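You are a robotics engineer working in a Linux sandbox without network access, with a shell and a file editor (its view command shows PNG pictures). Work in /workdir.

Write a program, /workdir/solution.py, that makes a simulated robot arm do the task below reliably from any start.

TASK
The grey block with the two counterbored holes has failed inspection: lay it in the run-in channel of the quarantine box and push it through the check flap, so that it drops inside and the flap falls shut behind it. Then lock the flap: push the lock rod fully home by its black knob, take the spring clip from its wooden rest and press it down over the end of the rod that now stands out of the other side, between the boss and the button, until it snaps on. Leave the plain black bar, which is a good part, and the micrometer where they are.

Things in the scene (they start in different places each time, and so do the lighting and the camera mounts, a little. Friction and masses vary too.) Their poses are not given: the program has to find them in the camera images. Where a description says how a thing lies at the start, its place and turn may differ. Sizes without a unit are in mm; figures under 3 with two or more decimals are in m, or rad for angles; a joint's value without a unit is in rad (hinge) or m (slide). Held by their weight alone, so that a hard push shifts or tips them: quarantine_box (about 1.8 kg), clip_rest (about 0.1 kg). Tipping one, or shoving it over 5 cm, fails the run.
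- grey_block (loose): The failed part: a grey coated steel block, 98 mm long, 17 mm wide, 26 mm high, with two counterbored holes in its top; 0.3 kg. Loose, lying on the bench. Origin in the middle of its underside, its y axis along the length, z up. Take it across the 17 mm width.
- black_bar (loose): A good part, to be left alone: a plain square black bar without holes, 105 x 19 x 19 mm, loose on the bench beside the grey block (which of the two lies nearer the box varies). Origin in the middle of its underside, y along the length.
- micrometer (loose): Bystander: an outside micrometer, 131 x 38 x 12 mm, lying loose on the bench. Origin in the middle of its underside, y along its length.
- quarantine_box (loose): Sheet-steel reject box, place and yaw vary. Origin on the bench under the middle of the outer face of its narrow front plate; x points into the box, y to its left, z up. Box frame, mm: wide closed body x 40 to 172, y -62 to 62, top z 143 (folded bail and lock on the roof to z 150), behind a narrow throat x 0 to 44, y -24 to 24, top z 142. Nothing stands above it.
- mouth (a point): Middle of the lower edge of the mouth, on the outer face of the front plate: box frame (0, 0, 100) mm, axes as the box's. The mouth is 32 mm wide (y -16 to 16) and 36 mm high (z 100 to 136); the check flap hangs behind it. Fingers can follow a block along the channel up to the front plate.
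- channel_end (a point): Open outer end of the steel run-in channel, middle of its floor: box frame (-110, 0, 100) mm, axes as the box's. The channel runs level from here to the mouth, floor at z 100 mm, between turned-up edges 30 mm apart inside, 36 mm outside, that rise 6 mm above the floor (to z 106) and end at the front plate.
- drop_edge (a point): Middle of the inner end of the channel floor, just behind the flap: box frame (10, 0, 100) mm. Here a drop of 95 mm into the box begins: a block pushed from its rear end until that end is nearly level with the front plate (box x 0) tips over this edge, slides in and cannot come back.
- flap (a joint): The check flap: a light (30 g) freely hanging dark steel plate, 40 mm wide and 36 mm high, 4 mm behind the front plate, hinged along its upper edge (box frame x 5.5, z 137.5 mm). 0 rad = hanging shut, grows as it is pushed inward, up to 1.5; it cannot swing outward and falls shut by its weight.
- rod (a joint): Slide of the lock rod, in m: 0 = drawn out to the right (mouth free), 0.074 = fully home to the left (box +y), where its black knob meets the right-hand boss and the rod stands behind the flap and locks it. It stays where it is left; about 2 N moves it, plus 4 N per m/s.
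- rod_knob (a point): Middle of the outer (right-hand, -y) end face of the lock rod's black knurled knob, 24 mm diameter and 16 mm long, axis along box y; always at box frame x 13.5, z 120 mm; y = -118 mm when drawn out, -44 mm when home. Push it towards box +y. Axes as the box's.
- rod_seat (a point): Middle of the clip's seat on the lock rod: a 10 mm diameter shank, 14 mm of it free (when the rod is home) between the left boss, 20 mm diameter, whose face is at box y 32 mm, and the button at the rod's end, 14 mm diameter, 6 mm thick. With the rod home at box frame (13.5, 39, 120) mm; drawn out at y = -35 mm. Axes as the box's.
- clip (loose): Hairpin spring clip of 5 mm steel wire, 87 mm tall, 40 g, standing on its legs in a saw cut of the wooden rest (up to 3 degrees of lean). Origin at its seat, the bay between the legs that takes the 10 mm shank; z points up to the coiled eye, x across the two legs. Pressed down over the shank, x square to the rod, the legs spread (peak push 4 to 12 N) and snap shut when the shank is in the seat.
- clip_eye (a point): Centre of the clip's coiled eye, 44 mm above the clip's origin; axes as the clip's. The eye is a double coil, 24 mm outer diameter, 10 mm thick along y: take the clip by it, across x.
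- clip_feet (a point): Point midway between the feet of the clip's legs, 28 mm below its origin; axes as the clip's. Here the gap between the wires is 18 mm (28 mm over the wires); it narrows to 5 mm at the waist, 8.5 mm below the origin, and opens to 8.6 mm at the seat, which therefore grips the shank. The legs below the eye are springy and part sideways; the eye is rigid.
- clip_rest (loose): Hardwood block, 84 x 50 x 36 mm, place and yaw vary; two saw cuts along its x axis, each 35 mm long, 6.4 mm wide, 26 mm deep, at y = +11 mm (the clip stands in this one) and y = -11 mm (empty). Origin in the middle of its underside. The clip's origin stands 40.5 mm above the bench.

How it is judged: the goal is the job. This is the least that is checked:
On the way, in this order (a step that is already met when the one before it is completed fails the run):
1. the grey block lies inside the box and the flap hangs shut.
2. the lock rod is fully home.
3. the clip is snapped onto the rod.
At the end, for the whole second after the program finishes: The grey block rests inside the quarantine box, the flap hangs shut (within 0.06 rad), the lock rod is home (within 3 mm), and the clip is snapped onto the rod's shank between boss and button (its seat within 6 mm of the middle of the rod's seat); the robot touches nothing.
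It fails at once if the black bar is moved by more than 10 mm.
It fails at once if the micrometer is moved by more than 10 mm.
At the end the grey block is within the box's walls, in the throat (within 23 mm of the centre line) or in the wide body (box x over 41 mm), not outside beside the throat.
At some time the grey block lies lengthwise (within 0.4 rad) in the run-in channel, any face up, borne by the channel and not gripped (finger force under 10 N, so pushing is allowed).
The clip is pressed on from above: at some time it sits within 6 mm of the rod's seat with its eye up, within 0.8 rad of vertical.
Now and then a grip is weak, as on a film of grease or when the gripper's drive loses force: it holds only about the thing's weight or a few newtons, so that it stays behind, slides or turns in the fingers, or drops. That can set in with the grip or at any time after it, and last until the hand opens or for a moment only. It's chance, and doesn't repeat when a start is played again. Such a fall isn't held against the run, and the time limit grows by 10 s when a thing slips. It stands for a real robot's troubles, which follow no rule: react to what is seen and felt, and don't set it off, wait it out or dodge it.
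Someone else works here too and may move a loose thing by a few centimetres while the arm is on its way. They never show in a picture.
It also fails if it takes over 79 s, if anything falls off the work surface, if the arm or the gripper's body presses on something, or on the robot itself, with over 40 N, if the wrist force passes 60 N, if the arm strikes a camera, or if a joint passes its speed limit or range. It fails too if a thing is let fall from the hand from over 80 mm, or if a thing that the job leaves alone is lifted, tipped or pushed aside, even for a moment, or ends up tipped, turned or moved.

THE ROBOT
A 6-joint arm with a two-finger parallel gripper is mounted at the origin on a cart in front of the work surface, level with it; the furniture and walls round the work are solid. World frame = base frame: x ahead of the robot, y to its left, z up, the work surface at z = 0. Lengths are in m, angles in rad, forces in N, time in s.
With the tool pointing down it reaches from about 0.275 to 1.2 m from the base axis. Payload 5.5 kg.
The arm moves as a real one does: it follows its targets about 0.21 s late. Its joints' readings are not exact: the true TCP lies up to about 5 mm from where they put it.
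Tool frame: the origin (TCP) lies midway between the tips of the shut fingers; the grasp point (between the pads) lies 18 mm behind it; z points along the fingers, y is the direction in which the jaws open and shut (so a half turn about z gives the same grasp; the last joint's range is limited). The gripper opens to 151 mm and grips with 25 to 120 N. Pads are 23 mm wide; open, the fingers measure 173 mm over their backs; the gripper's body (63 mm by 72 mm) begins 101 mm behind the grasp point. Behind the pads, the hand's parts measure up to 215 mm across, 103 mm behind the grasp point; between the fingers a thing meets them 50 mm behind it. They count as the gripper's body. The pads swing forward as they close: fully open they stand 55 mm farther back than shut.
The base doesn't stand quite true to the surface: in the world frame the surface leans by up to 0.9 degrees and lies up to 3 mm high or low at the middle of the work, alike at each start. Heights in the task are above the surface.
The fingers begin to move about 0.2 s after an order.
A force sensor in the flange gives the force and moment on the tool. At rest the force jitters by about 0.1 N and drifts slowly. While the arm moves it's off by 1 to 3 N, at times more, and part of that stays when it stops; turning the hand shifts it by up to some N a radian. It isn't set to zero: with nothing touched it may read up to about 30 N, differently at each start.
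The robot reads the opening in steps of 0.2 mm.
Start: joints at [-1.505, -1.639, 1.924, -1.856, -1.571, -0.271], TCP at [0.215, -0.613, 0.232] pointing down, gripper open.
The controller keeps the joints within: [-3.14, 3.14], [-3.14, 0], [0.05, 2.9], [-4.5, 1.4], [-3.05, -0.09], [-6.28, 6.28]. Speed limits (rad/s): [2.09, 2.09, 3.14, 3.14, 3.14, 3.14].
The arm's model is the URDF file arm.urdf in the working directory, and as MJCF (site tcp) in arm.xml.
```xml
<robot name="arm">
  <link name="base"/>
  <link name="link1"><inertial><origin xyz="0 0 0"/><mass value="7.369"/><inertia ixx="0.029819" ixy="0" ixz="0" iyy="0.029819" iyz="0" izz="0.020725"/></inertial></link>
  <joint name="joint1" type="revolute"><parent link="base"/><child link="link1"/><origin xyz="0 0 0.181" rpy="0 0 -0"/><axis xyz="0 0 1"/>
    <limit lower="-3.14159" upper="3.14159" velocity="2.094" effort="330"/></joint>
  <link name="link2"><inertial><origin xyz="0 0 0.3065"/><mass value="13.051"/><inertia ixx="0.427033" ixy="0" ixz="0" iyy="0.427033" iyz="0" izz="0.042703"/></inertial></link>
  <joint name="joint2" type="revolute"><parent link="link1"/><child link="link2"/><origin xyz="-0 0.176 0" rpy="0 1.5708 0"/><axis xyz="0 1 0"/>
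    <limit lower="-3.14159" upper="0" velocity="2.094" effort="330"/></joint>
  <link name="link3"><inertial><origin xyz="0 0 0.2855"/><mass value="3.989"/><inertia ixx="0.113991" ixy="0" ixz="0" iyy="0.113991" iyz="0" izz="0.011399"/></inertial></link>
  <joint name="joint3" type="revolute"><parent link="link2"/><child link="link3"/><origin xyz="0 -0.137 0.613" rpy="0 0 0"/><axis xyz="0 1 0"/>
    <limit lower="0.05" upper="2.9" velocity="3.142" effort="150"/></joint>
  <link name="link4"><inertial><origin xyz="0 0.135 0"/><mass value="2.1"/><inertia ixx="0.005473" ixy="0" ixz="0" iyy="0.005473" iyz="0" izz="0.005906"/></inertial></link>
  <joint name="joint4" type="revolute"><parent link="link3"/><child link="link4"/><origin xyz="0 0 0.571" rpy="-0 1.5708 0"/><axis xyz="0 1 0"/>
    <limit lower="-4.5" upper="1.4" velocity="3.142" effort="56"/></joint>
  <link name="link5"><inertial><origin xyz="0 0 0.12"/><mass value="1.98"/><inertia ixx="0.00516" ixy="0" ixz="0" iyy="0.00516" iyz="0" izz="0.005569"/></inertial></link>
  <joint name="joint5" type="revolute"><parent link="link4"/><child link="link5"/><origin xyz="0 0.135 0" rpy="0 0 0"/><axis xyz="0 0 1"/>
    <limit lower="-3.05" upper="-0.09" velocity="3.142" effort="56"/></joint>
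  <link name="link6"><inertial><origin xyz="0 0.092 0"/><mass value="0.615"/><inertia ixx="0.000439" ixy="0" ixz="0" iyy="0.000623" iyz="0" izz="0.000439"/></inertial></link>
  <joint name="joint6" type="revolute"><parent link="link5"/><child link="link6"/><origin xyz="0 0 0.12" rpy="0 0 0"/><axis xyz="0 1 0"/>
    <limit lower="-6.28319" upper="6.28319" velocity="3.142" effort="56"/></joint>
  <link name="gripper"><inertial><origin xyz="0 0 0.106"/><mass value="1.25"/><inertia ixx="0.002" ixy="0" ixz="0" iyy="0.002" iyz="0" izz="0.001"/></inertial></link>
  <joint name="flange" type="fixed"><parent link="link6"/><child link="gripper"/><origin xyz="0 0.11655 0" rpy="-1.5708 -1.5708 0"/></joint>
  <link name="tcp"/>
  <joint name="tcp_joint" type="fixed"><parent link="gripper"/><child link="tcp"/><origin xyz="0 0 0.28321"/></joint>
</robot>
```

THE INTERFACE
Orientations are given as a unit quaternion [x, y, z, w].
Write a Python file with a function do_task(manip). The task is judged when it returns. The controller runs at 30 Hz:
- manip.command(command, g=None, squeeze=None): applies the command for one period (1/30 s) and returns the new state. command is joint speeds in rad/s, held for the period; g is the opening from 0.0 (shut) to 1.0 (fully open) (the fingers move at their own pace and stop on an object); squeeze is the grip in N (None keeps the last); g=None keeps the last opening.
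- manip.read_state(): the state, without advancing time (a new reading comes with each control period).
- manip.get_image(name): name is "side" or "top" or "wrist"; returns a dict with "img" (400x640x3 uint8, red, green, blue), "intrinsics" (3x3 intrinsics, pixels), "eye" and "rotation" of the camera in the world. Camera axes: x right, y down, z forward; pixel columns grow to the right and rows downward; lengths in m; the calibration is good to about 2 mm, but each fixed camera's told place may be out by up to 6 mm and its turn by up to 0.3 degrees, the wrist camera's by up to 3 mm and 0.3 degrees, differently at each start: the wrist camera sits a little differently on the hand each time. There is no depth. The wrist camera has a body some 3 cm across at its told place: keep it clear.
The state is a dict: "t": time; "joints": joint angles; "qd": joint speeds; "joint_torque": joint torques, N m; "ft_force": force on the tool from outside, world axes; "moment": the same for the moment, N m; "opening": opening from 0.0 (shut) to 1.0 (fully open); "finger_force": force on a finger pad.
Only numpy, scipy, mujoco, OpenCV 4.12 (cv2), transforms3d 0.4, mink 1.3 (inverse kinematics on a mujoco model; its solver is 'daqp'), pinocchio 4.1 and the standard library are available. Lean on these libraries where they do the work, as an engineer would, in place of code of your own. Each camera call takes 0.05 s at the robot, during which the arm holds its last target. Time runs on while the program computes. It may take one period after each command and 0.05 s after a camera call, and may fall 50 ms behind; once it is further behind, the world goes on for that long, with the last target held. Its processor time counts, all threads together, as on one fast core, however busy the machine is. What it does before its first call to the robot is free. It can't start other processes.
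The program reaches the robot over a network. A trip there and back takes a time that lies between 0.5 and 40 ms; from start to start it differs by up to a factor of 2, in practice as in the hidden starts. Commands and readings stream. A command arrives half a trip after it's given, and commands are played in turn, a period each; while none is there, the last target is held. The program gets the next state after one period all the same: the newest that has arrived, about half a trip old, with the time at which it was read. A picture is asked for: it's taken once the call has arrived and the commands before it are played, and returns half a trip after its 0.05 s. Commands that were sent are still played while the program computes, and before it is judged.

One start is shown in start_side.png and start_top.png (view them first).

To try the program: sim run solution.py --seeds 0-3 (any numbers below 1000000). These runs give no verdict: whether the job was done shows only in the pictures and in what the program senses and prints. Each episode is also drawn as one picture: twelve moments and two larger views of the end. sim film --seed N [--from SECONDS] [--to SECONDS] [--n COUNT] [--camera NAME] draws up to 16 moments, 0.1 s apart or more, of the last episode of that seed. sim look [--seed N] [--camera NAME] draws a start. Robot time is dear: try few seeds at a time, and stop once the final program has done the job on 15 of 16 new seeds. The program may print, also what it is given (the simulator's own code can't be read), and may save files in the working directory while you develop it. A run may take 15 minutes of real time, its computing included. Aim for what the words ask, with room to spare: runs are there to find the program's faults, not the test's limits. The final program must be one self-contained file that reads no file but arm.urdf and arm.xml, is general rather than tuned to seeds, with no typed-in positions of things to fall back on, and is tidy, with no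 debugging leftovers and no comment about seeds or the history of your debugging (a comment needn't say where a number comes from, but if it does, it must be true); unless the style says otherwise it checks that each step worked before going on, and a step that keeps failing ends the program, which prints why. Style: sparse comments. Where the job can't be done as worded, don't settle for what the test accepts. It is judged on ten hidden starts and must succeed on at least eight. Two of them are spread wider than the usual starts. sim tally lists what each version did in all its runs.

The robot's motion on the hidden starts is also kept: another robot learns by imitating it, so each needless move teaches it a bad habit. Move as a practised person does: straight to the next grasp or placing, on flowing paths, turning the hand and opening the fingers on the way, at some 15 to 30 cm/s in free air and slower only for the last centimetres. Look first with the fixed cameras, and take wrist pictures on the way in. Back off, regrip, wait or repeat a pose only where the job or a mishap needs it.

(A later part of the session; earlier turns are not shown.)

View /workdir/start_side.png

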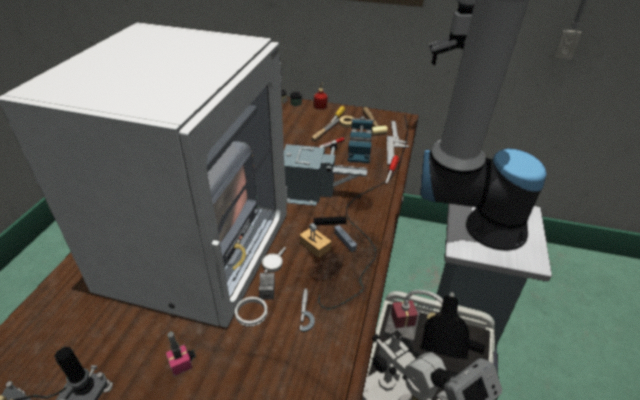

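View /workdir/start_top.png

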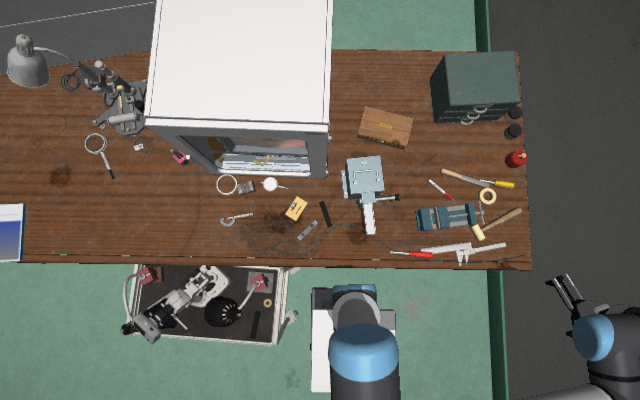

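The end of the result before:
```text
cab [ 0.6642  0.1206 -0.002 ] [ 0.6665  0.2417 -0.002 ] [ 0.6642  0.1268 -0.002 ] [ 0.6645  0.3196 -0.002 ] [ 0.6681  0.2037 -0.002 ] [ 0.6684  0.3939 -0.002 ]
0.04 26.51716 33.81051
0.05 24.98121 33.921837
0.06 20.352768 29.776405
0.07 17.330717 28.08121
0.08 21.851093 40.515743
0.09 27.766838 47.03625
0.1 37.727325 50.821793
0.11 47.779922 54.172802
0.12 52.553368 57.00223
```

```bash
cd /workdir; cat > solution.py <<'E'
"""Post the grey block into the quarantine box, push the lock rod home and clip it."""
import itertools
from collections import deque

import cv2
import mujoco
import numpy as np
from scipy.ndimage import uniform_filter1d
from scipy.spatial.transform import Rotation

cv2.setNumThreads(1)

MM = 1e-3
RATE = 30
SMOOTHING = 9                       # periods over which corners of a path are rounded
JOINT_SPEEDS = 0.8 * np.array([2.09, 2.09, 3.14, 3.14, 3.14, 3.14])
FAST, NEAR, TURN_RATE = 0.27, 0.10, 1.5
FULL_OPENING = 0.151
TIME_LIMIT = 79
TRIES = 4

WORK_AREA = (0.32, 0.72), (-0.25, 0.55)
CABINET = (660, 1200), (105, 600), (0, 650)


class Failed(Exception):
    """The job cannot go on."""


class Mishap(Exception):
    """A step went wrong and may be tried again."""


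# ---------------------------------------------------------------- geometry

def frame(xyz=(0, 0, 0), rotvec=(0, 0, 0)):
    T = np.eye(4)
    T[:3, :3] = cv2.Rodrigues(np.asarray(rotvec, float))[0]
    T[:3, 3] = xyz
    return T


def at(x=0, y=0, z=0, yaw=0):
    """Frame from millimetres."""
    return frame(MM * np.array([x, y, z]), (0, 0, yaw))


def pointing_down(yaw, lean=0, roll=0):
    """Hand with its camera side towards yaw, leaning to that side by lean."""
    return at(yaw=yaw) @ frame(rotvec=(0, lean, 0)) @ frame(rotvec=(np.pi + roll, 0, 0))


def apply(T, points):
    return np.asarray(points) @ T[:3, :3].T + T[:3, 3]


def heading(T):
    return np.arctan2(T[1, 0], T[0, 0])


def wrap(angle):
    return (angle + np.pi) % (2 * np.pi) - np.pi


def coordinates(T, near_yaw):
    """Hand pose as x, y, z, yaw, lean, roll."""
    yaw, lean, roll = Rotation.from_matrix(T[:3, :3] * (1, -1, -1)).as_euler("ZYX")
    return np.r_[T[:3, 3], near_yaw + wrap(yaw - near_yaw), lean, roll]


def hand_frame(c):
    return frame(c[:3]) @ pointing_down(*c[3:])


def line(start, T, speed):
    """Coordinates, one per period, on the straight way from start to the pose T."""
    change = coordinates(T, start[3]) - start
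    duration = max(np.linalg.norm(change[:3]) / speed, np.linalg.norm(change[3:]) / TURN_RATE)
    count = max(1, round(duration * RATE))
    return start + np.outer(np.arange(1, count + 1) / count, change)


def cuboid(x, y, z):
    return MM * np.array(list(itertools.product(x, y, z)), float)


def drum(x, y, z, radius):
    """Cylinder along y."""
    turn = np.linspace(0, 2 * np.pi, 20, endpoint=False)
    return MM * np.array([(x + radius * np.cos(a), end, z + radius * np.sin(a)) for a in turn for end in y])


def wire(a, b):
    """Piece of the clip's wire between two (x, z) points."""
    ball = np.array([d for d in itertools.product((-1, 0, 1), repeat=3) if any(d)], float)
    ball *= 2.55 / np.linalg.norm(ball, axis=1, keepdims=True)
    return MM * np.vstack([ball + (x, 0, z) for x, z in (a, b)])


# ---------------------------------------------------------------- shapes, as lists of convex parts

BLOCK_LENGTH, BLOCK_SECTIONS = 98, ((17, 26), (26, 17))     # width and height: upright, on its side
CHANNEL_FLOOR = 100
ROD_TRAVEL = 74
KNOB = at(13.5, -118, 120)
SEAT = at(13.5, 39, 120)
EYE_HEIGHT, EYE_WIDTH = 44, 24
FINGER_HALF_WIDTH, FINGER_THICKNESS = 11.5, 10.5

BOX_SHELL = [cuboid((40, 172), (-62, 62), (0, 143)), cuboid((0, 44), (-24, 24), (0, 142)),
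             cuboid((-110, 0), (-18, 18), (97, 106)), cuboid((48, 163), (-76, 76), (0, 3)),
             np.r_[cuboid((0,), (-3, 3), (28, 46)), cuboid((-104, -80), (-3, 3), (97,))],
             drum(13.5, (-32, 32), 120, 10), drum(5.5, (-27, 27), 137.5, 4)]
ROD = [drum(13.5, (-118, -102), 120, 12), drum(13.5, (-102, -42), 120, 6),
       drum(13.5, (-42, -28), 120, 5), drum(13.5, (-28, -22), 120, 7)]
BAR = [cuboid((-52.5, 52.5), (-9.5, 9.5), (0, 19))]
REST_TOP = [cuboid((-42, 42), (-25, 25), (36,))]
LEG = np.array([(9.5, 44), (5.2, 10), (6.8, 0), (5, -8.5), (11.5, -28)])
CLIP = [np.vstack([drum(0, (-y, y), EYE_HEIGHT, r) for y, r in ((2.5, 12), (4.3, 11.3), (5, 9.5))])]
CLIP += [wire(a * (side, 1), b * (side, 1)) for side in (1, -1) for a, b in zip(LEG, LEG[1:])]

# Rough solids to keep clear of.
BOX_SOLIDS = [cuboid((40, 172), (-62, 62), (0, 150)), cuboid((0, 44), (-32, 32), (0, 142)),
              cuboid((-110, 0), (-18, 18), (97, 106)), cuboid((0, 27), (-118, 0), (108, 132)),
              cuboid((-30, 0), (-4, 4), (28, 97)), cuboid((-60, 0), (-4, 4), (48, 97)),
              cuboid((-100, 0), (-4, 4), (68, 97))]
REST_SOLIDS = [cuboid((-42, 42), (-25, 25), (0, 36)), cuboid((-15, 15), (-18, 18), (0, 97))]


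def block_shape(width, height):
    return [cuboid((-BLOCK_LENGTH / 2, BLOCK_LENGTH / 2), (-width / 2, width / 2), (0, height))]


def finger_place(opening):
    """Half the gap and how far the pads have swung back, in mm."""
    half = opening / MM / 2
    return half, 80 - np.sqrt(80 ** 2 - (half + 0.5) ** 2)


def hand_shape(opening):
    half, back = finger_place(opening)
    finger = [cuboid((-11.5, 11.5), (half, half + 10.5), (-back - 45, -back)),
              np.r_[cuboid((-13, 13), (half + 3, half + 21), (-back - 42, -back - 55)),
                    cuboid((-13, 13), (5, 20), (-130,))],
              np.r_[cuboid((-24, 24), (half + 14, half + 37), (-back - 62, -back - 75)),
                    cuboid((-24, 24), (15, 37), (-160,))]]
    return [cuboid((-14, 14), (-30, 30), (-150, -125))] + [p * (1, side, 1) for side in (1, -1) for p in finger]


def hand_skin(opening):
    """Points on the outside of the hand, its camera and the wrist."""
    half = opening / MM / 2
    depth = np.r_[0:170:12, 180:400:30]
    knots = 0, 36, 42, 56, 62, 115, 119, 230, 260
    x = np.interp(depth, knots, (11.5, 11.5, 14, 14, 24, 24, 32, 32, 48))
    y = np.interp(depth, knots, (half + 11, half + 11, half + 22, half + 22, half + 38, 44, 44, 38, 48))
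    ring = np.array([p for p in itertools.product(np.linspace(-1, 1, 4), np.linspace(-1, 1, 7))
                     if 1 in np.abs(p)])
    skin = [np.c_[ring * (a, b), np.full(len(ring), -d)] for a, b, d in zip(x, y, depth)]
    return np.r_[MM * np.vstack(skin), cuboid((71, 111), (-7, 33), (-243, -203))]


def clearance(points, solids):
    """Least distance of the points from the solids, each a pose with its cuboids."""
    least = np.inf
    for T, cuboids in solids:
        local = apply(np.linalg.inv(T), points).T.copy()
        for c in cuboids:
            beyond = np.maximum(c[0, :, None] - local, local - c[-1, :, None]).clip(0)
            least = min(least, np.sqrt(np.square(beyond).sum(0).min()))
    return least


# ---------------------------------------------------------------- vision

class View:
    def __init__(self, img, K, pose):
        self.img, self.K, self.pose = img, np.asarray(K), pose
        self.hidden = np.zeros(img.shape[:2], np.uint8)
        self.hand = None

    def project(self, points):
        p = (points - self.pose[:3, 3]) @ self.pose[:3, :3] @ self.K.T
        return p[..., :2] / np.maximum(p[..., 2:], 0.02)

    def cover(self, parts, T=np.eye(4)):
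        mask = np.zeros_like(self.hidden)
        for part in parts:
            cv2.fillConvexPoly(mask, cv2.convexHull(np.int32(16 * self.project(apply(T, part)))), 1, shift=4)
        return mask

    def behind(self, parts, T):
        """The same picture, less what the parts hide."""
        view = View(self.img, self.K, self.pose)
        view.hand, view.hidden = self.hand, self.hidden | self.cover(parts, T)
        return view


def sample(img, uv, outside=0):
    uv = np.float32(uv)
    return cv2.remap(img, uv[..., 0], uv[..., 1], cv2.INTER_LINEAR, borderValue=outside)


# A look maps colours to two values that are higher on a thing than on the bench: the first steps
# by about 1 in any light, the second is linear in the colour and places the edge within a pixel.

def steel(rgb):
    warmth = rgb[..., 0] - rgb[..., 2]
    return -np.clip(warmth / (rgb[..., 0] + rgb[..., 2] + 10), 0.03, 0.36) / 0.3, -warmth


def pale(rgb):
    return np.log(rgb[..., 1] + 10) / 0.7, rgb[..., 1]


def dark(rgb):
    return -pale(rgb)[0], -rgb[..., 1]


def grey(rgb):
    return 0.6 * steel(rgb)[0] + 0.5 * pale(rgb)[0], rgb[..., 2] - 0.6 * rgb[..., 0]


def black(rgb):
    return 0.6 * steel(rgb)[0] + 0.5 * dark(rgb)[0], -rgb[..., 0]


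def timber(rgb):
    return 0.5 * pale(rgb)[0] + 0.5 * np.log(np.maximum(rgb[..., 1] - rgb[..., 2], 0) + 12) / 0.6, rgb[..., 1]


def outline(view, parts, T, spacing):
    """Visible points of the parts' common outline, in their own frame, and its normals in the picture."""
    points, normals = [], []
    for part in parts:
        uv = view.project(apply(T, part))
        a = cv2.convexHull(np.float32(uv), returnPoints=False).ravel()
        b = np.r_[a[1:], a[0]]
        side = uv[b] - uv[a]
        length = np.hypot(*side.T) + 1e-9
        ends = np.cumsum(length)
        along = np.arange(spacing / 2, min(ends[-1], 2000), spacing)
        i = np.searchsorted(ends, along)
        points.append(part[b[i]] + ((ends[i] - along) / length[i])[:, None] * (part[a[i]] - part[b[i]]))
        normals.append(side[i, ::-1] * (1, -1) / length[i, None])
    points, normals = np.vstack(points), np.vstack(normals)
    if len(points):
        uv = view.project(apply(T, points))[:, None]
        free = sample(view.cover(parts, T), uv + normals[:, None] * [[2], [3.5]], 1).max(1) == 0
        free &= sample(view.hidden, uv + normals[:, None] * [[-2], [1], [4]], 1).max(1) == 0
        points, normals = points[free], normals[free]
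    return points, normals


def find_edges(view, uv, normals, reach, look):
    """Pixels from each point to the picture's edge along the normal, and whether there is one."""
    steps = np.arange(-reach - 2, reach + 3)
    across = uv[:, None] + steps[:, None] * normals[:, None]
    kind, linear = look(np.float32(sample(view.img, across)))
    drop = (kind[:, :-4] + kind[:, 1:-3] - kind[:, 3:-1] - kind[:, 4:]) / 2
    drop[sample(view.hidden, across, 1)[:, 2:-2] > 0] = 0
    best = np.argmax(drop - 0.25 * np.abs(steps[2:-2]) / reach, axis=1)
    rows = np.arange(len(uv))
    near = linear[rows[:, None], best[:, None] + np.arange(5)]
    contrast = np.maximum(near[:, :1] - near[:, 4:], 1e-3)
    offset = best - reach - 1.5 + np.clip((near[:, 1:4] - near[:, 4:]) / contrast, 0, 1).sum(1)
    return offset, (drop[rows, best] > 0.4) & (contrast[:, 0] > 4)


def spread(x, y, z, about_x, about_y, about_z):
    """Covariance of a pose in its own axes, from mm and degrees."""
    return np.diag(np.r_[MM * np.array([x, y, z]), np.radians([about_x, about_y, about_z])] ** 2)


class Fit:
    """The pose near T, within its covariance, that best lays the parts' outline on the picture."""

    def __init__(self, view, parts, look, T, covariance, reaches=(9, 4, 3), spacing=3):
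        self.pose, self.covariance, self.share, self.count = T, covariance, 0, 0
        prior, moved = np.linalg.inv(covariance), np.zeros(6)
        for reach in reaches:
            points, normals = outline(view, parts, T, spacing)
            if len(points) < 10:
                return
            offset, found = find_edges(view, view.project(apply(T, points)), normals, reach, look)
            to_camera = np.linalg.inv(view.pose) @ T
            p = apply(to_camera, points)
            J = view.K[0, 0] / p[:, 2:] * np.c_[normals, -(normals * p[:, :2]).sum(1) / p[:, 2]] @ to_camera[:3, :3]
            J = np.c_[J, np.cross(points, J)]
            step = np.zeros(6)
            for scale in reach / np.array([1, 2, 3, 4]):
                weighted = J.T * found / (1 + ((offset - J @ step) / scale) ** 2) ** 2
                information = weighted @ J + prior
                step = np.linalg.solve(information, weighted @ offset - prior @ moved)
            T, moved = T @ frame(step[:3], step[3:]), moved + step
        self.pose, self.covariance, self.count = T, np.linalg.inv(information), len(points)
        self.share = np.sum(found & (np.abs(offset - J @ step) < 1)) / (len(points) + 4)


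def search(view, parts, look, area, floor, yaws, count):
    """The poses within the area, on the given floor, whose silhouettes best match the picture."""
    cell = 3.5 * MM
    corners = np.vstack(parts)
    middle = np.r_[np.mean(area, axis=1), floor]
    level, eye = floor + corners[:, 2].mean(), view.pose[:3, 3]
    half = int(np.hypot(*corners[:, :2].T).max() / cell) + 7

    def slopes(img):
        img = cv2.GaussianBlur(img, (0, 0), 0.9)
        return np.dstack([cv2.Sobel(img, -1, 1, 0, scale=1 / 8), cv2.Sobel(img, -1, 0, 1, scale=1 / 8)])

    xs, ys = (np.arange(low - half * cell, high + half * cell, cell) for low, high in area)
    uv = view.project(np.stack(np.meshgrid(xs, ys, [level]), -1)[:, :, 0])
    known = np.float32(cv2.dilate(sample(view.hidden, uv, 1), np.ones((5, 5))) == 0)
    slope = slopes(look(np.float32(sample(view.img, uv)))[0]) * known[..., None]
    slope /= np.maximum(np.linalg.norm(slope, axis=2, keepdims=True) / 0.3, 1)
    scene = np.dstack([slope, -0.06 * known])
    scores = []
    for yaw in yaws:
        shadow = np.zeros((2 * half + 1,) * 2, np.uint8)
        for part in parts:
            ray = apply(frame(middle, (0, 0, yaw)), part) - eye
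            xy = (eye + ray * (level - eye[2]) / ray[:, 2:] - middle)[:, :2] / cell + half
            cv2.fillConvexPoly(shadow, cv2.convexHull(np.int32(16 * xy)), 1, shift=4)
        rim = slopes(np.float32(shadow))
        size = np.linalg.norm(rim, axis=2)
        scores.append(cv2.matchTemplate(scene, np.dstack([rim, size]) / size.sum(), cv2.TM_CCORR))
    scores = np.array(scores)
    poses = []
    for _ in range(count):
        k, row, column = np.unravel_index(scores.argmax(), scores.shape)
        poses.append(frame((xs[column + half], ys[row + half], floor), (0, 0, yaws[k])))
        scores[:, max(row - 4, 0):row + 5, max(column - 4, 0):column + 5] = -np.inf
    return poses


def around(T, radius):
    return [(c - radius, c + radius) for c in T[:2, 3]]


class Thing:
    """Something that lies on the bench, followed from picture to picture."""

    def __init__(self, name, parts, look, yaws, good):
        self.name, self.parts, self.look, self.yaws, self.good = name, parts, look, yaws, good
        self.pose = self.covariance = None

    def find(self, view, area, floor, yaws=None, count=3):
        starts = search(view, self.parts, self.look, area, floor, self.yaws if yaws is None else yaws, count)
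        return max((self.fit(view, T, spread(10, 10, 3, 0.5, 0.5, 8)) for T in starts), key=lambda f: f.share)

    def fit(self, view, T, covariance):
        close = view.hand is not None
        return Fit(view, self.parts, self.look, T, covariance, *(((9, 4, 3), 3) if close else ((3, 2), 1.5)))

    def spot(self, view):
        """Rough place from a fixed camera; returns the share of the outline that was seen."""
        fit = self.find(view, WORK_AREA, 0)
        self.pose = at(*fit.pose[:2, 3] / MM, 0, heading(fit.pose))
        self.covariance = spread(10, 10, 4, 0.5, 0.5, 5)
        return fit.share

    def follow(self, view):
        """Update from a wrist picture, also if the thing has been moved; returns whether it was seen."""
        fit = self.fit(view, self.pose, self.covariance + spread(1.5, 1.5, 0.4, 0.1, 0.1, 0.7))
        if fit.share < self.good:
            yaws = heading(self.pose) + np.arange(-4, 5) * (self.yaws[1] - self.yaws[0])
            other = self.find(view, around(self.pose, 0.07), self.pose[2, 3], yaws, 2)
            if other.share > fit.share + 0.1 and other.count > 30:
                fit = other
        seen = fit.share > 0.7 * self.good and fit.count > 30
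        if seen:
            self.pose, self.covariance = fit.pose, fit.covariance
        return seen


# ---------------------------------------------------------------- the arm

class Robot:
    def __init__(self, manip):
        self.manip = manip
        self.model = mujoco.MjModel.from_xml_path("arm.xml")
        self.data = mujoco.MjData(self.model)
        self.state = manip.read_state()
        self.target = np.array(self.state["joints"])
        self.goal = coordinates(self.hand, 0)
        self.recent = deque([self.goal] * SMOOTHING, SMOOTHING)
        self.forces = deque(maxlen=8)
        self.bias = self.hand[:3, :3].T @ self.state["ft_force"]
        self.width, self.squeeze, self.held = FULL_OPENING, 25, None
        self.calibrate()

    def kinematics(self, joints):
        self.data.qpos[:] = joints
        mujoco.mj_kinematics(self.model, self.data)
        T = np.eye(4)
        T[:3, :3], T[:3, 3] = self.data.site_xmat[0].reshape(3, 3), self.data.site_xpos[0]
        return T

    @property
    def hand(self):
        return self.kinematics(self.state["joints"])

    @property
    def opening(self):
        return self.state["opening"] * FULL_OPENING

    @property
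    def force(self):
        return np.mean(list(self.forces)[-3:], axis=0)

    def picture(self, name):
        shot = self.manip.get_image(name)
        return View(shot["img"], shot["intrinsics"],
                    frame(shot["eye"], Rotation.from_quat(shot["rotation"]).as_rotvec()))

    def calibrate(self):
        """Find where the wrist camera really sits from the open fingertips in its picture."""
        view = self.picture("wrist")
        self.told_mount = view.pose = np.linalg.inv(self.hand) @ view.pose
        view = view.behind([cuboid((-20, 13), (-120, 120), (-88, -130))], np.eye(4))
        view.hidden[:] &= np.uint8(np.arange(400)[:, None] > view.project(MM * np.array([-13, 0, -60]))[1])
        tips = [cuboid((-11.4, 11.4), (75.6 * side, 85.7 * side), (-30, 30)) - (0, 0, 0.03) for side in (1, -1)]
        view.hidden[:] = np.arange(400)[:, None] > view.project(MM * np.array([-13, 0, -55]))[1] - 4
        origin = at(z=-55)
        fit = Fit(view, tips, dark, origin, spread(3, 3, 3, 0.02, 0.02, 0.4), (14, 7, 3, 3), 1.5)
        if fit.share < 0.5:
            raise Failed("the fingertips are not seen in the wrist camera")
        self.mount = origin @ np.linalg.inv(fit.pose) @ self.told_mount

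    def look(self):
        view = self.picture("wrist")
        view.hand = view.pose @ np.linalg.inv(self.told_mount)
        view.pose = view.hand @ self.mount
        return view.behind(hand_shape(self.opening), view.hand)

    def solve(self, T):
        joints, J = self.target.copy(), np.zeros((6, 6))
        for _ in range(3):
            now = self.kinematics(joints)
            mujoco.mj_comPos(self.model, self.data)
            mujoco.mj_jacSite(self.model, self.data, J[:3], J[3:], 0)
            turn = Rotation.from_matrix(T[:3, :3] @ now[:3, :3].T).as_rotvec()
            joints += np.linalg.solve(J, np.r_[T[:3, 3] - now[:3, 3], turn])
        limits = self.model.jnt_range
        if np.any(joints < limits[:, 0] + 0.03) or np.any(joints > limits[:, 1] - 0.03):
            raise Failed("the way leads out of the arm's range")
        return joints

    def step(self):
        self.recent.append(self.goal)
        speeds = (self.solve(hand_frame(np.mean(self.recent, axis=0))) - self.target) * RATE
        speeds /= max(1, np.abs(speeds / JOINT_SPEEDS).max())
        self.target = self.target + speeds / RATE
        self.state = self.manip.command(speeds, g=self.width / FULL_OPENING, squeeze=self.squeeze)
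        self.forces.append(self.state["ft_force"] - self.hand[:3, :3] @ self.bias)

    def halt(self):
        self.goal = coordinates(self.hand, self.goal[3])
        self.recent.extend([self.goal] * SMOOTHING)

    def run(self, goals, until=None):
        """Follow the goals, one per period; returns whether until() cut that short."""
        for self.goal in goals:
            before = np.linalg.norm(self.force) if self.forces else 0
            self.step()
            if until and until():
                self.halt()
                return True
            if np.linalg.norm(self.force) > max(25, before):
                self.halt()
                raise Mishap("the hand met something in its way")
            if self.held and self.opening < 0.5 * self.held:
                self.held = None
                self.goal = np.mean(self.recent, axis=0)
                raise Mishap("it slipped from the fingers")
        return False

    def move(self, T, speed=FAST, until=None):
        """Head for T. Returns while the arm is still under way, so that the next move blends in."""
        return self.run(line(self.goal, T, speed), until)

    def arrive(self, within=0.4 * MM, until=None):
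        def staying():
            for _ in range(RATE):
                if np.linalg.norm(self.hand[:3, 3] - self.goal[:3]) < within:
                    return
                yield self.goal
        return self.run(staying(), until)

    def wait(self, seconds):
        self.run([self.goal] * round(seconds * RATE))

    def feel(self, direction, newtons):
        """A test for a force against the direction of travel, counted from the present one."""
        zero = np.mean(self.forces, axis=0)
        return lambda: (zero - self.force) @ direction > newtons

    def set_fingers(self, width, squeeze=25):
        self.width, self.squeeze, self.held = width, squeeze, None

    def await_fingers(self, within=1 * MM):
        for _ in range(2 * RATE):
            if abs(self.opening - self.width) < within:
                return
            self.wait(1 / RATE)

    def grip(self, width, squeeze):
        self.set_fingers(0, squeeze)
        openings = deque(maxlen=3)
        for _ in range(2 * RATE):
            self.wait(1 / RATE)
            openings.append(self.opening)
            if self.opening < 0.5 * width:
                break
            if len(openings) == 3 and np.ptp(openings) < 0.3 * MM and self.opening < width + 5 * MM:
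                break
        if abs(self.opening - width) > 3 * MM:
            raise Mishap(f"the fingers closed to {self.opening / MM:.0f} mm, not {width / MM:.0f} mm")
        self.held = width


# ---------------------------------------------------------------- the job

def raised(T, mm):
    return at(z=mm) @ T


def backed_off(T, mm):
    return T @ at(z=-mm)


class Job:
    def __init__(self, manip):
        self.robot = Robot(manip)
        half_turn = np.radians(np.arange(-90, 90, 7.5))
        self.box = Thing("box", BOX_SHELL + ROD, steel, np.arange(-0.72, 0.73, 0.06), 0.7)
        self.block = Thing("grey block", block_shape(*BLOCK_SECTIONS[0]), grey, half_turn, 0.8)
        self.bar = Thing("black bar", BAR, black, half_turn, 0.75)
        self.rest = Thing("clip rest", REST_TOP, timber, half_turn, 0.75)
        self.section = BLOCK_SECTIONS[0]

    def attempt(self, what, step, recover):
        for tries_left in reversed(range(TRIES)):
            try:
                return step()
            except Mishap as mishap:
                print(f"{what}: {mishap}")
                if not tries_left:
                    raise Failed(f"{what} went wrong {TRIES} times") from None
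            recover()

    def run(self):
        self.survey()
        self.lay_block()
        self.push_block()
        self.push_rod()
        self.fit_clip()

    def survey(self):
        top = self.robot.picture("top")
        self.box.spot(top)
        top = top.behind(self.box.parts, self.box.pose)
        for thing in self.block, self.bar, self.rest:
            thing.spot(top)

    def solids(self, rest=True):
        return [(self.box.pose, BOX_SOLIDS), (self.bar.pose, BAR), (np.eye(4), [cuboid(*CABINET)]),
                (self.rest.pose, REST_SOLIDS)][:4 if rest else 3]

    def on_box(self, x, y, z, lean=0):
        """Hand pose in the box's frame, the camera facing the mouth."""
        return self.box.pose @ at(x, y, z) @ pointing_down(np.pi, lean)

    def way_clearance(self, start, poses, speed, points):
        way = coordinates(start, self.robot.goal[3])[None]
        for T in poses:
            way = np.r_[way, line(way[-1], T, speed)]
        way = uniform_filter1d(np.r_[way, [way[-1]] * SMOOTHING], 2 * SMOOTHING - 1, axis=0, mode="nearest")
        return clearance(np.vstack([apply(hand_frame(c), points) for c in way[3::3]]), self.solids())

    # ------------------------------------------------------------ block

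    def block_grasps(self):
        """Ways to hold the block, plainest first: (cost, hand pose in the block's frame)."""
        width, height = self.section
        grasps = []
        for end, offset, lean in itertools.product((0, np.pi), (0, 12, 22, 31, -12), np.radians((0, 15, 30, 45))):
            tip = (9.5 if height > width else 8) + FINGER_HALF_WIDTH * np.sin(lean)
            grasp = at(yaw=end) @ at(-offset, 0, tip) @ pointing_down(np.pi, lean)
            yaw = heading(self.block.pose @ grasp)
            turning = abs(wrap(yaw - self.robot.goal[3])) + abs(wrap(yaw - heading(self.box.pose) - np.pi))
            grasps.append((0.4 * turning + (offset / 20) ** 2 + 2.5 * lean, grasp))
        return sorted(grasps, key=lambda g: g[0])

    def choose_block_grasp(self):
        skin = hand_skin((self.section[0] + 18) * MM)
        best = np.inf, None
        for cost, grasp in self.block_grasps():
            if cost > best[0]:
                break
            room = clearance(apply(self.block.pose @ grasp, skin), self.solids())
            cost += 0.6 * max(0, 12 - room / MM)
            if room > 3 * MM and cost < best[0]:
                best = cost, grasp
        if best[1] is None:
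            raise Failed("there is no room to grasp the grey block")
        return best[1]

    def see_block(self, view):
        self.box.follow(view)
        view = view.behind(self.box.parts, self.box.pose)
        return self.block.follow(view)

    def pick_block(self):
        robot, block = self.robot, self.block
        width = self.section[0] * MM
        grasp = self.choose_block_grasp()
        robot.set_fingers(width + 18 * MM)
        over = block.pose @ grasp
        entry = backed_off(over, 170 / -over[2, 2])
        start = hand_frame(robot.goal)
        far = np.linalg.norm(entry[:3, 3] - start[:3, 3]) > 0.3
        if far:
            via = hand_frame(line(robot.goal, entry, FAST)[-1] * 0.75 + 0.25 * robot.goal)
            via[:3, 3] = apply(self.box.pose, MM * np.array([-50, -40, 220]))
            robot.move(via)
            self.see_block(robot.look())
            grasp = self.choose_block_grasp()
        for height, speed in (150, FAST), (75, 0.16), (32, NEAR):
            over = block.pose @ grasp
            robot.move(backed_off(over, height / -over[2, 2]), speed)
            view = robot.look()
            seen = self.see_block(view)
        if not seen:
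            raise Mishap("the grey block is not where it was seen")
        goal = block.pose @ grasp
        touch = robot.feel(goal[:3, 2], 10)
        if robot.move(goal, 0.08, touch) or robot.arrive(4 * MM, touch):
            raise Mishap("the fingers came down on something")
        robot.grip(width, 100)
        flip = at(yaw=np.pi if grasp[0, 0] > 0 else 0)
        return np.linalg.inv(grasp) @ flip

    def carry_way(self, in_hand, hover):
        """Poses that take the held block clear of everything to the pose hover."""
        start = hand_frame(self.robot.goal)
        width, height = self.section
        points = np.r_[hand_skin(width * MM)[:-180],
                       apply(in_hand, cuboid(np.linspace(-49, 49, 9), (-width / 2, width / 2), (0, height)))]
        slides = [(0, 0)] + [(d * np.cos(a), d * np.sin(a)) for d in (20, 40, 65, 90)
                             for a in heading(self.box.pose) + np.radians((180, 135, 90, 225, 270))]
        best = -1, None
        for slide, (share, extra) in itertools.product(slides, ((0.5, 0), (0.2, 10), (0, 10), (0, 45))):
            lifted = at(*slide, 22 if any(slide) else 45) @ start
            first, last = coordinates(lifted, 0), coordinates(hover, heading(lifted))
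            apex = first + share * (last - first)
            apex[2] = last[2] + (5 + extra) * MM
            way = [lifted, hand_frame(apex), raised(hover, extra / 2)]
            room = self.way_clearance(start, way, 0.2, points)
            if room > best[0] + 1 * MM:
                best = room, way
            if room > min(12 * MM, 0.8 * clearance(apply(start, points), self.solids())):
                return way
        if best[0] < 2 * MM:
            raise Failed("there is no way to carry the grey block to the channel")
        return best[1]

    def lay_block(self):
        robot = self.robot
        in_hand = self.pick_block()

        def laid(x, z):
            return self.box.pose @ at(x, 0, CHANNEL_FLOOR + z) @ np.linalg.inv(in_hand)

        lifted, apex, hover = self.carry_way(in_hand, laid(-72, 32))
        robot.move(lifted, 0.15)
        robot.move(apex, 0.22)
        view = robot.look()
        held = Fit(view, self.block.parts, grey, view.hand @ in_hand, spread(5, 0.3, 3, 0.3, 5, 0.3))
        robot.move(hover, 0.2)
        view = robot.look()
        self.box.follow(view.behind(self.block.parts, view.hand @ in_hand))
        robot.move(laid(-58, 12), NEAR)
        robot.move(laid(-58, 4), 0.04)
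        view = robot.look()
        self.box.follow(view.behind(self.block.parts, view.hand @ in_hand))
        touch = robot.feel(np.array([0, 0, -1]), 4)
        robot.move(laid(-58, -1), 0.02, touch) or robot.arrive(until=touch)
        robot.set_fingers((self.section[0] + 14) * MM)
        robot.await_fingers(6 * MM)

    def push_block(self):
        robot = self.robot
        tip = CHANNEL_FLOOR + 10
        robot.move(self.on_box(-130, 0, tip + 2), 0.15)
        robot.arrive(9 * MM)
        robot.set_fingers(0)
        robot.look()
        robot.await_fingers(10 * MM)
        robot.move(self.on_box(-118, 0, tip), 0.06)
        stuck = robot.feel(self.box.pose[:3, 0], 9)
        robot.move(self.on_box(-35, 0, tip), 0.09, stuck)
        robot.move(self.on_box(-13, 0, tip), 0.04, stuck) or robot.arrive(until=stuck)
        robot.move(self.on_box(-35, -20, 122), 0.12)
        robot.move(self.on_box(-30, -100, 120), 0.2)
        robot.look()

    def push_rod(self):
        robot = self.robot
        robot.move(self.on_box(-24, -146, 116), 0.2)
        self.box.follow(robot.look())
        robot.move(self.on_box(13.5, -146, 114), 0.12)
        robot.move(self.on_box(13.5, -132, 114), 0.06)
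        home = robot.feel(self.box.pose[:3, 1], 6)
        robot.move(self.on_box(13.5, -62, 114), 0.08, home)
        robot.move(self.on_box(13.5, -53.5, 114), 0.02, home) or robot.arrive(until=home)
        robot.move(self.on_box(13.5, -66, 120), 0.08)
        self.box.parts = BOX_SHELL + [apply(at(y=ROD_TRAVEL), p) for p in ROD]
        self.box.follow(robot.look())
        robot.move(self.on_box(5, -66, 185), 0.2)

    def fit_clip(self):
        robot, rest = self.robot, self.rest
        grasp = at(0, 0, EYE_HEIGHT - 13) @ pointing_down(-np.pi / 2)
        robot.set_fingers(44 * MM)
        for height, speed in (110, FAST), (60, 0.16), (32, NEAR):
            robot.move(raised(rest.pose @ at(0, 11, 40.5) @ grasp, height), speed)
            view = robot.look()
            rest.follow(view.behind(CLIP, rest.pose @ at(0, 11, 40.5)))
            clip = Fit(view, CLIP[:3] + CLIP[5:7], steel, rest.pose @ at(0, 11, 40.5), spread(2, 1, 0.5, 2, 2, 1), spacing=2)
        robot.move(rest.pose @ at(0, 11, 40.5) @ grasp, 0.08)
        robot.arrive(4 * MM)
        robot.grip(EYE_WIDTH * MM, 80)
        in_hand = np.linalg.inv(grasp)
        robot.move(raised(hand_frame(robot.goal), 45), 0.12)

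        def seated(y, z):
            return self.box.pose @ SEAT @ at(0, y, z) @ np.linalg.inv(in_hand)

        eye = at(z=EYE_HEIGHT)
        parts = [apply(np.linalg.inv(eye), p) for p in CLIP]
        covariance = spread(0.4, 3, 1, 3, 3, 1)
        for y, z, speed in (70, 60, FAST), (0, 52, 0.16), (0, 42, 0.06):
            robot.move(seated(y, z), speed)
            view = robot.look()
            self.box.follow(view.behind(CLIP, view.hand @ in_hand))
            held = Fit(view.behind(self.box.parts, self.box.pose), parts, steel, view.hand @ in_hand @ eye, covariance, spacing=2)
            in_hand = np.linalg.inv(view.hand) @ held.pose @ np.linalg.inv(eye)
        robot.move(seated(0, 28), 0.05)
        stuck = robot.feel(np.array([0, 0, -1]), 20)
        robot.move(seated(0, 0), 0.03, stuck) or robot.arrive(until=stuck)
        robot.look()
        robot.set_fingers(40 * MM)
        robot.await_fingers(6 * MM)
        robot.move(seated(0, 60), 0.15)
        robot.arrive(3 * MM)
        robot.look()


def do_task(manip):
    try:
        Job(manip).run()
    except (Failed, Mishap) as reason:
        print(f"Stopped: {reason}.")
E
cat > dev/t_start.py <<'E'
import sys,os,time; sys.path.insert(0,'/workdir'); os.chdir('/workdir')
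from util import *
import solution as S
np.set_printoptions(precision=2,suppress=True,linewidth=200)
class Fake:
    def __init__(s,d): s.d=d
    def read_state(s): return s.d['state']
    def get_image(s,n): return s.d[n]
ims=[];ms=[]
for i in range(36):
    d=load('data/s%d.pkl'%i);t=time.process_time()
    j=S.Job(Fake(d));r=j.robot
    top=r.picture('top');sh=[j.box.spot(top)];t2=top.behind(j.box.parts,j.box.pose);sh+=[th.spot(t2) for th in (j.block,j.bar,j.rest)]
    t=time.process_time()-t
    dm=(r.mount[:3,3]-r.told_mount[:3,3])*1e3;ms.append(dm)
    try:
        t1=time.process_time();g=j.choose_block_grasp();r.goal=S.coordinates(j.block.pose@g,0);gs='%s lean %.0f yaw %.0f'%(g[:3,3]*1e3,np.degrees(S.coordinates(g,0)[4]),np.degrees(r.goal[3]));t1=time.process_time()-t1
        ih=np.linalg.inv(g)@S.at(yaw=np.pi if g[0,0]>0 else 0);t3=time.process_time();w=j.carry_way(ih,j.box.pose@S.at(-72,0,132)@np.linalg.inv(ih));gs+=' slide %s t %.3f %.3f'%((w[0][:3,3]-r.goal[:3])*1e3,t1,time.process_time()-t3)
    except S.Failed as e: gs=str(e)
    print(i,'%.2fs'%t,dm,np.array(sh),gs)
    im=cv2.resize(top.img,None,fx=2,fy=2)
    for th,c in zip((j.box,j.block,j.bar,j.rest),((0,255,0),(255,0,0),(0,255,255),(0,0,255))):
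        p,n=S.outline(top,th.parts,th.pose,2)
        for u in top.project(S.apply(th.pose,p)): cv2.circle(im,tuple(((u+.5)*2).astype(int)),1,c,-1)
    u=top.project(np.array([.55,.15,0]))*2;x,y=u.astype(int);ims.append(im[y-140:y+130,x-190:x+220])
print(np.mean(ms,0),np.std(ms,0))
save('pics/a.png',grid(ims,5))
E
OMP_NUM_THREADS=1 OPENBLAS_NUM_THREADS=1 python3 dev/t_start.py
```

View /workdir/pics/a.png

```text
0 0.54s [ 1.99 -0.1   1.17] [0.9  0.91 0.91 0.92] [0.  0.  9.5] lean 0 yaw -119 slide [ 0.  0. 45.] t 0.003 0.002
1 0.55s [1.59 2.52 0.49] [0.85 0.91 0.91 0.92] [0.  0.  9.5] lean 0 yaw -147 slide [ 0.  0. 45.] t 0.003 0.002
2 0.53s [ 2.73 -0.6  -0.23] [0.88 0.91 0.87 0.86] [0.  0.  9.5] lean 0 yaw -100 slide [ 0.  0. 45.] t 0.003 0.003
3 0.55s [0.21 0.45 1.39] [0.85 0.9  0.89 0.86] [12.   -0.   12.48] lean 15 yaw 61 slide [-14.61  13.66  22.  ] t 0.009 0.023
4 0.53s [ 0.03  0.65 -2.34] [0.93 0.91 0.92 0.84] [0.  0.  9.5] lean 0 yaw -145 slide [ 0.  0. 45.] t 0.003 0.002
5 0.52s [-1.52 -0.81 -1.35] [0.9  0.91 0.91 0.86] [0.  0.  9.5] lean 0 yaw 175 slide [ 0.  0. 45.] t 0.003 0.002
6 0.56s [ 0.41 -0.32  2.26] [0.92 0.91 0.91 0.84] [0.  0.  9.5] lean 0 yaw 148 slide [ 0.  0. 45.] t 0.003 0.002
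7 0.58s [0.6  1.22 0.77] [0.87 0.91 0.91 0.87] [0.  0.  9.5] lean 0 yaw 179 slide [ 0.  0. 45.] t 0.003 0.002
8 0.55s [1.2  0.78 0.66] [0.92 0.87 0.91 0.92] [ 0.    0.   17.63] lean 45 yaw -74 slide [-12.45 -15.65  22.  ] t 0.005 0.035
9 0.54s [ 0.31 -1.03  0.67] [0.93 0.91 0.91 0.86] [0.  0.  9.5] lean 0 yaw -176 slide [ 0.  0. 45.] t 0.003 0.003
10 0.57s [ 2.22  2.62 -1.23] [0.95 0.91 0.91 0.86] [0.  0.  9.5] lean 0 yaw -40 slide [ 0.  0. 45.] t 0.003 0.005
11 0.56s [ 3.   -1.17 -0.96] [0.89 0.38 0.91 0.92] there is no room to grasp the grey block
12 0.51s [-0.65  0.64  1.91] [0.9  0.91 0.91 0.88] [0.  0.  9.5] lean 0 yaw -164 slide [ 0.  0. 45.] t 0.003 0.002
13 0.53s [ 0.38 -1.59  1.22] [0.9  0.86 0.91 0.92] [0.  0.  9.5] lean 0 yaw -159 slide [ 0.  0. 45.] t 0.003 0.003
14 0.53s [ 1.61 -0.15  0.62] [0.87 0.91 0.87 0.92] [0.  0.  9.5] lean 0 yaw -71 slide [ 0.  0. 45.] t 0.003 0.008
15 0.53s [-0.09  3.16  1.92] [0.9  0.91 0.9  0.92] [0.  0.  9.5] lean 0 yaw -109 slide [ 0.  0. 45.] t 0.003 0.004
16 0.56s [1.96 0.48 1.59] [0.93 0.89 0.91 0.92] [ 0.    0.   12.48] lean 15 yaw 126 slide [ 0.  0. 45.] t 0.004 0.003
17 0.54s [-1.4  0.2  1.7] [0.83 0.91 0.9  0.85] [0.  0.  9.5] lean 0 yaw -157 slide [ 0.  0. 45.] t 0.003 0.002
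18 0.52s [ 2.04 -0.43  2.2 ] [0.95 0.91 0.89 0.92] [0.  0.  9.5] lean 0 yaw -42 slide [ 0.  0. 45.] t 0.003 0.003
19 0.53s [1.08 1.5  0.03] [0.89 0.89 0.91 0.84] [ 0.    0.   17.63] lean 45 yaw -71 slide [-16.37 -11.49  22.  ] t 0.005 0.035
20 0.52s [0.3  0.39 1.26] [0.92 0.82 0.83 0.92] [0.  0.  9.5] lean 0 yaw -78 slide [ 0.  0. 45.] t 0.003 0.002
21 0.51s [-0.54 -0.07  0.62] [0.92 0.91 0.91 0.82] [ 0.    0.   17.63] lean 45 yaw 155 slide [-19.72   3.32  22.  ] t 0.006 0.009
22 0.53s [ 1.54  0.08 -0.9 ] [0.92 0.91 0.89 0.92] [0.  0.  9.5] lean 0 yaw -108 slide [ 0.  0. 45.] t 0.003 0.004
23 0.53s [ 1.06 -0.47  2.34] [0.94 0.89 0.89 0.86] [0.  0.  9.5] lean 0 yaw -92 slide [ 0.  0. 45.] t 0.003 0.002
24 0.53s [-1.83  2.83 -1.13] [0.92 0.91 0.85 0.84] [0.  0.  9.5] lean 0 yaw -45 slide [ 0.  0. 45.] t 0.003 0.003
25 0.53s [1.59 2.65 0.47] [0.87 0.91 0.74 0.92] [0.  0.  9.5] lean 0 yaw -79 slide [ 0.  0. 45.] t 0.003 0.003
26 0.52s [2.73 0.82 1.09] [0.95 0.91 0.89 0.86] [0.  0.  9.5] lean 0 yaw -167 slide [ 0.  0. 45.] t 0.003 0.002
27 0.52s [ 0.39 -1.76 -1.12] [0.88 0.91 0.91 0.86] [0.  0.  9.5] lean 0 yaw -159 slide [ 0.  0. 45.] t 0.003 0.003
28 0.57s [-0.86  1.3  -1.31] [0.92 0.91 0.91 0.92] [0.  0.  9.5] lean 0 yaw -111 slide [ 0.  0. 45.] t 0.003 0.002
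29 0.55s [1.93 0.52 1.62] [0.9  0.91 0.91 0.92] [0.  0.  9.5] lean 0 yaw -103 slide [ 0.  0. 45.] t 0.003 0.002
30 0.55s [ 2.02  0.67 -1.04] [0.95 0.89 0.89 0.92] [0.  0.  9.5] lean 0 yaw 180 slide [ 0.  0. 45.] t 0.003 0.002
31 0.57s [-1.02 -2.6   0.1 ] [0.88 0.89 0.91 0.92] [0.  0.  9.5] lean 0 yaw -157 slide [ 0.  0. 45.] t 0.003 0.002
32 0.55s [0.06 0.52 1.35] [0.85 0.91 0.91 0.84] [22.  -0.   9.5] lean 0 yaw 21 slide [ 0.  0. 45.] t 0.008 0.007
33 0.56s [-2.28 -0.02 -0.64] [0.93 0.91 0.91 0.92] [0.  0.  9.5] lean 0 yaw -152 slide [ 0.  0. 45.] t 0.003 0.003
34 0.56s [2.27 1.19 0.33] [0.88 0.89 0.89 0.92] [0.  0.  9.5] lean 0 yaw -132 slide [ 0.  0. 45.] t 0.003 0.008
35 0.57s [ 2.43  0.26 -1.73] [0.86 0.91 0.89 0.86] [0.  0.  9.5] lean 0 yaw -66 slide [ 0.  0. 45.] t 0.003 0.009
[0.76 0.4  0.38] [1.38 1.29 1.26]
```

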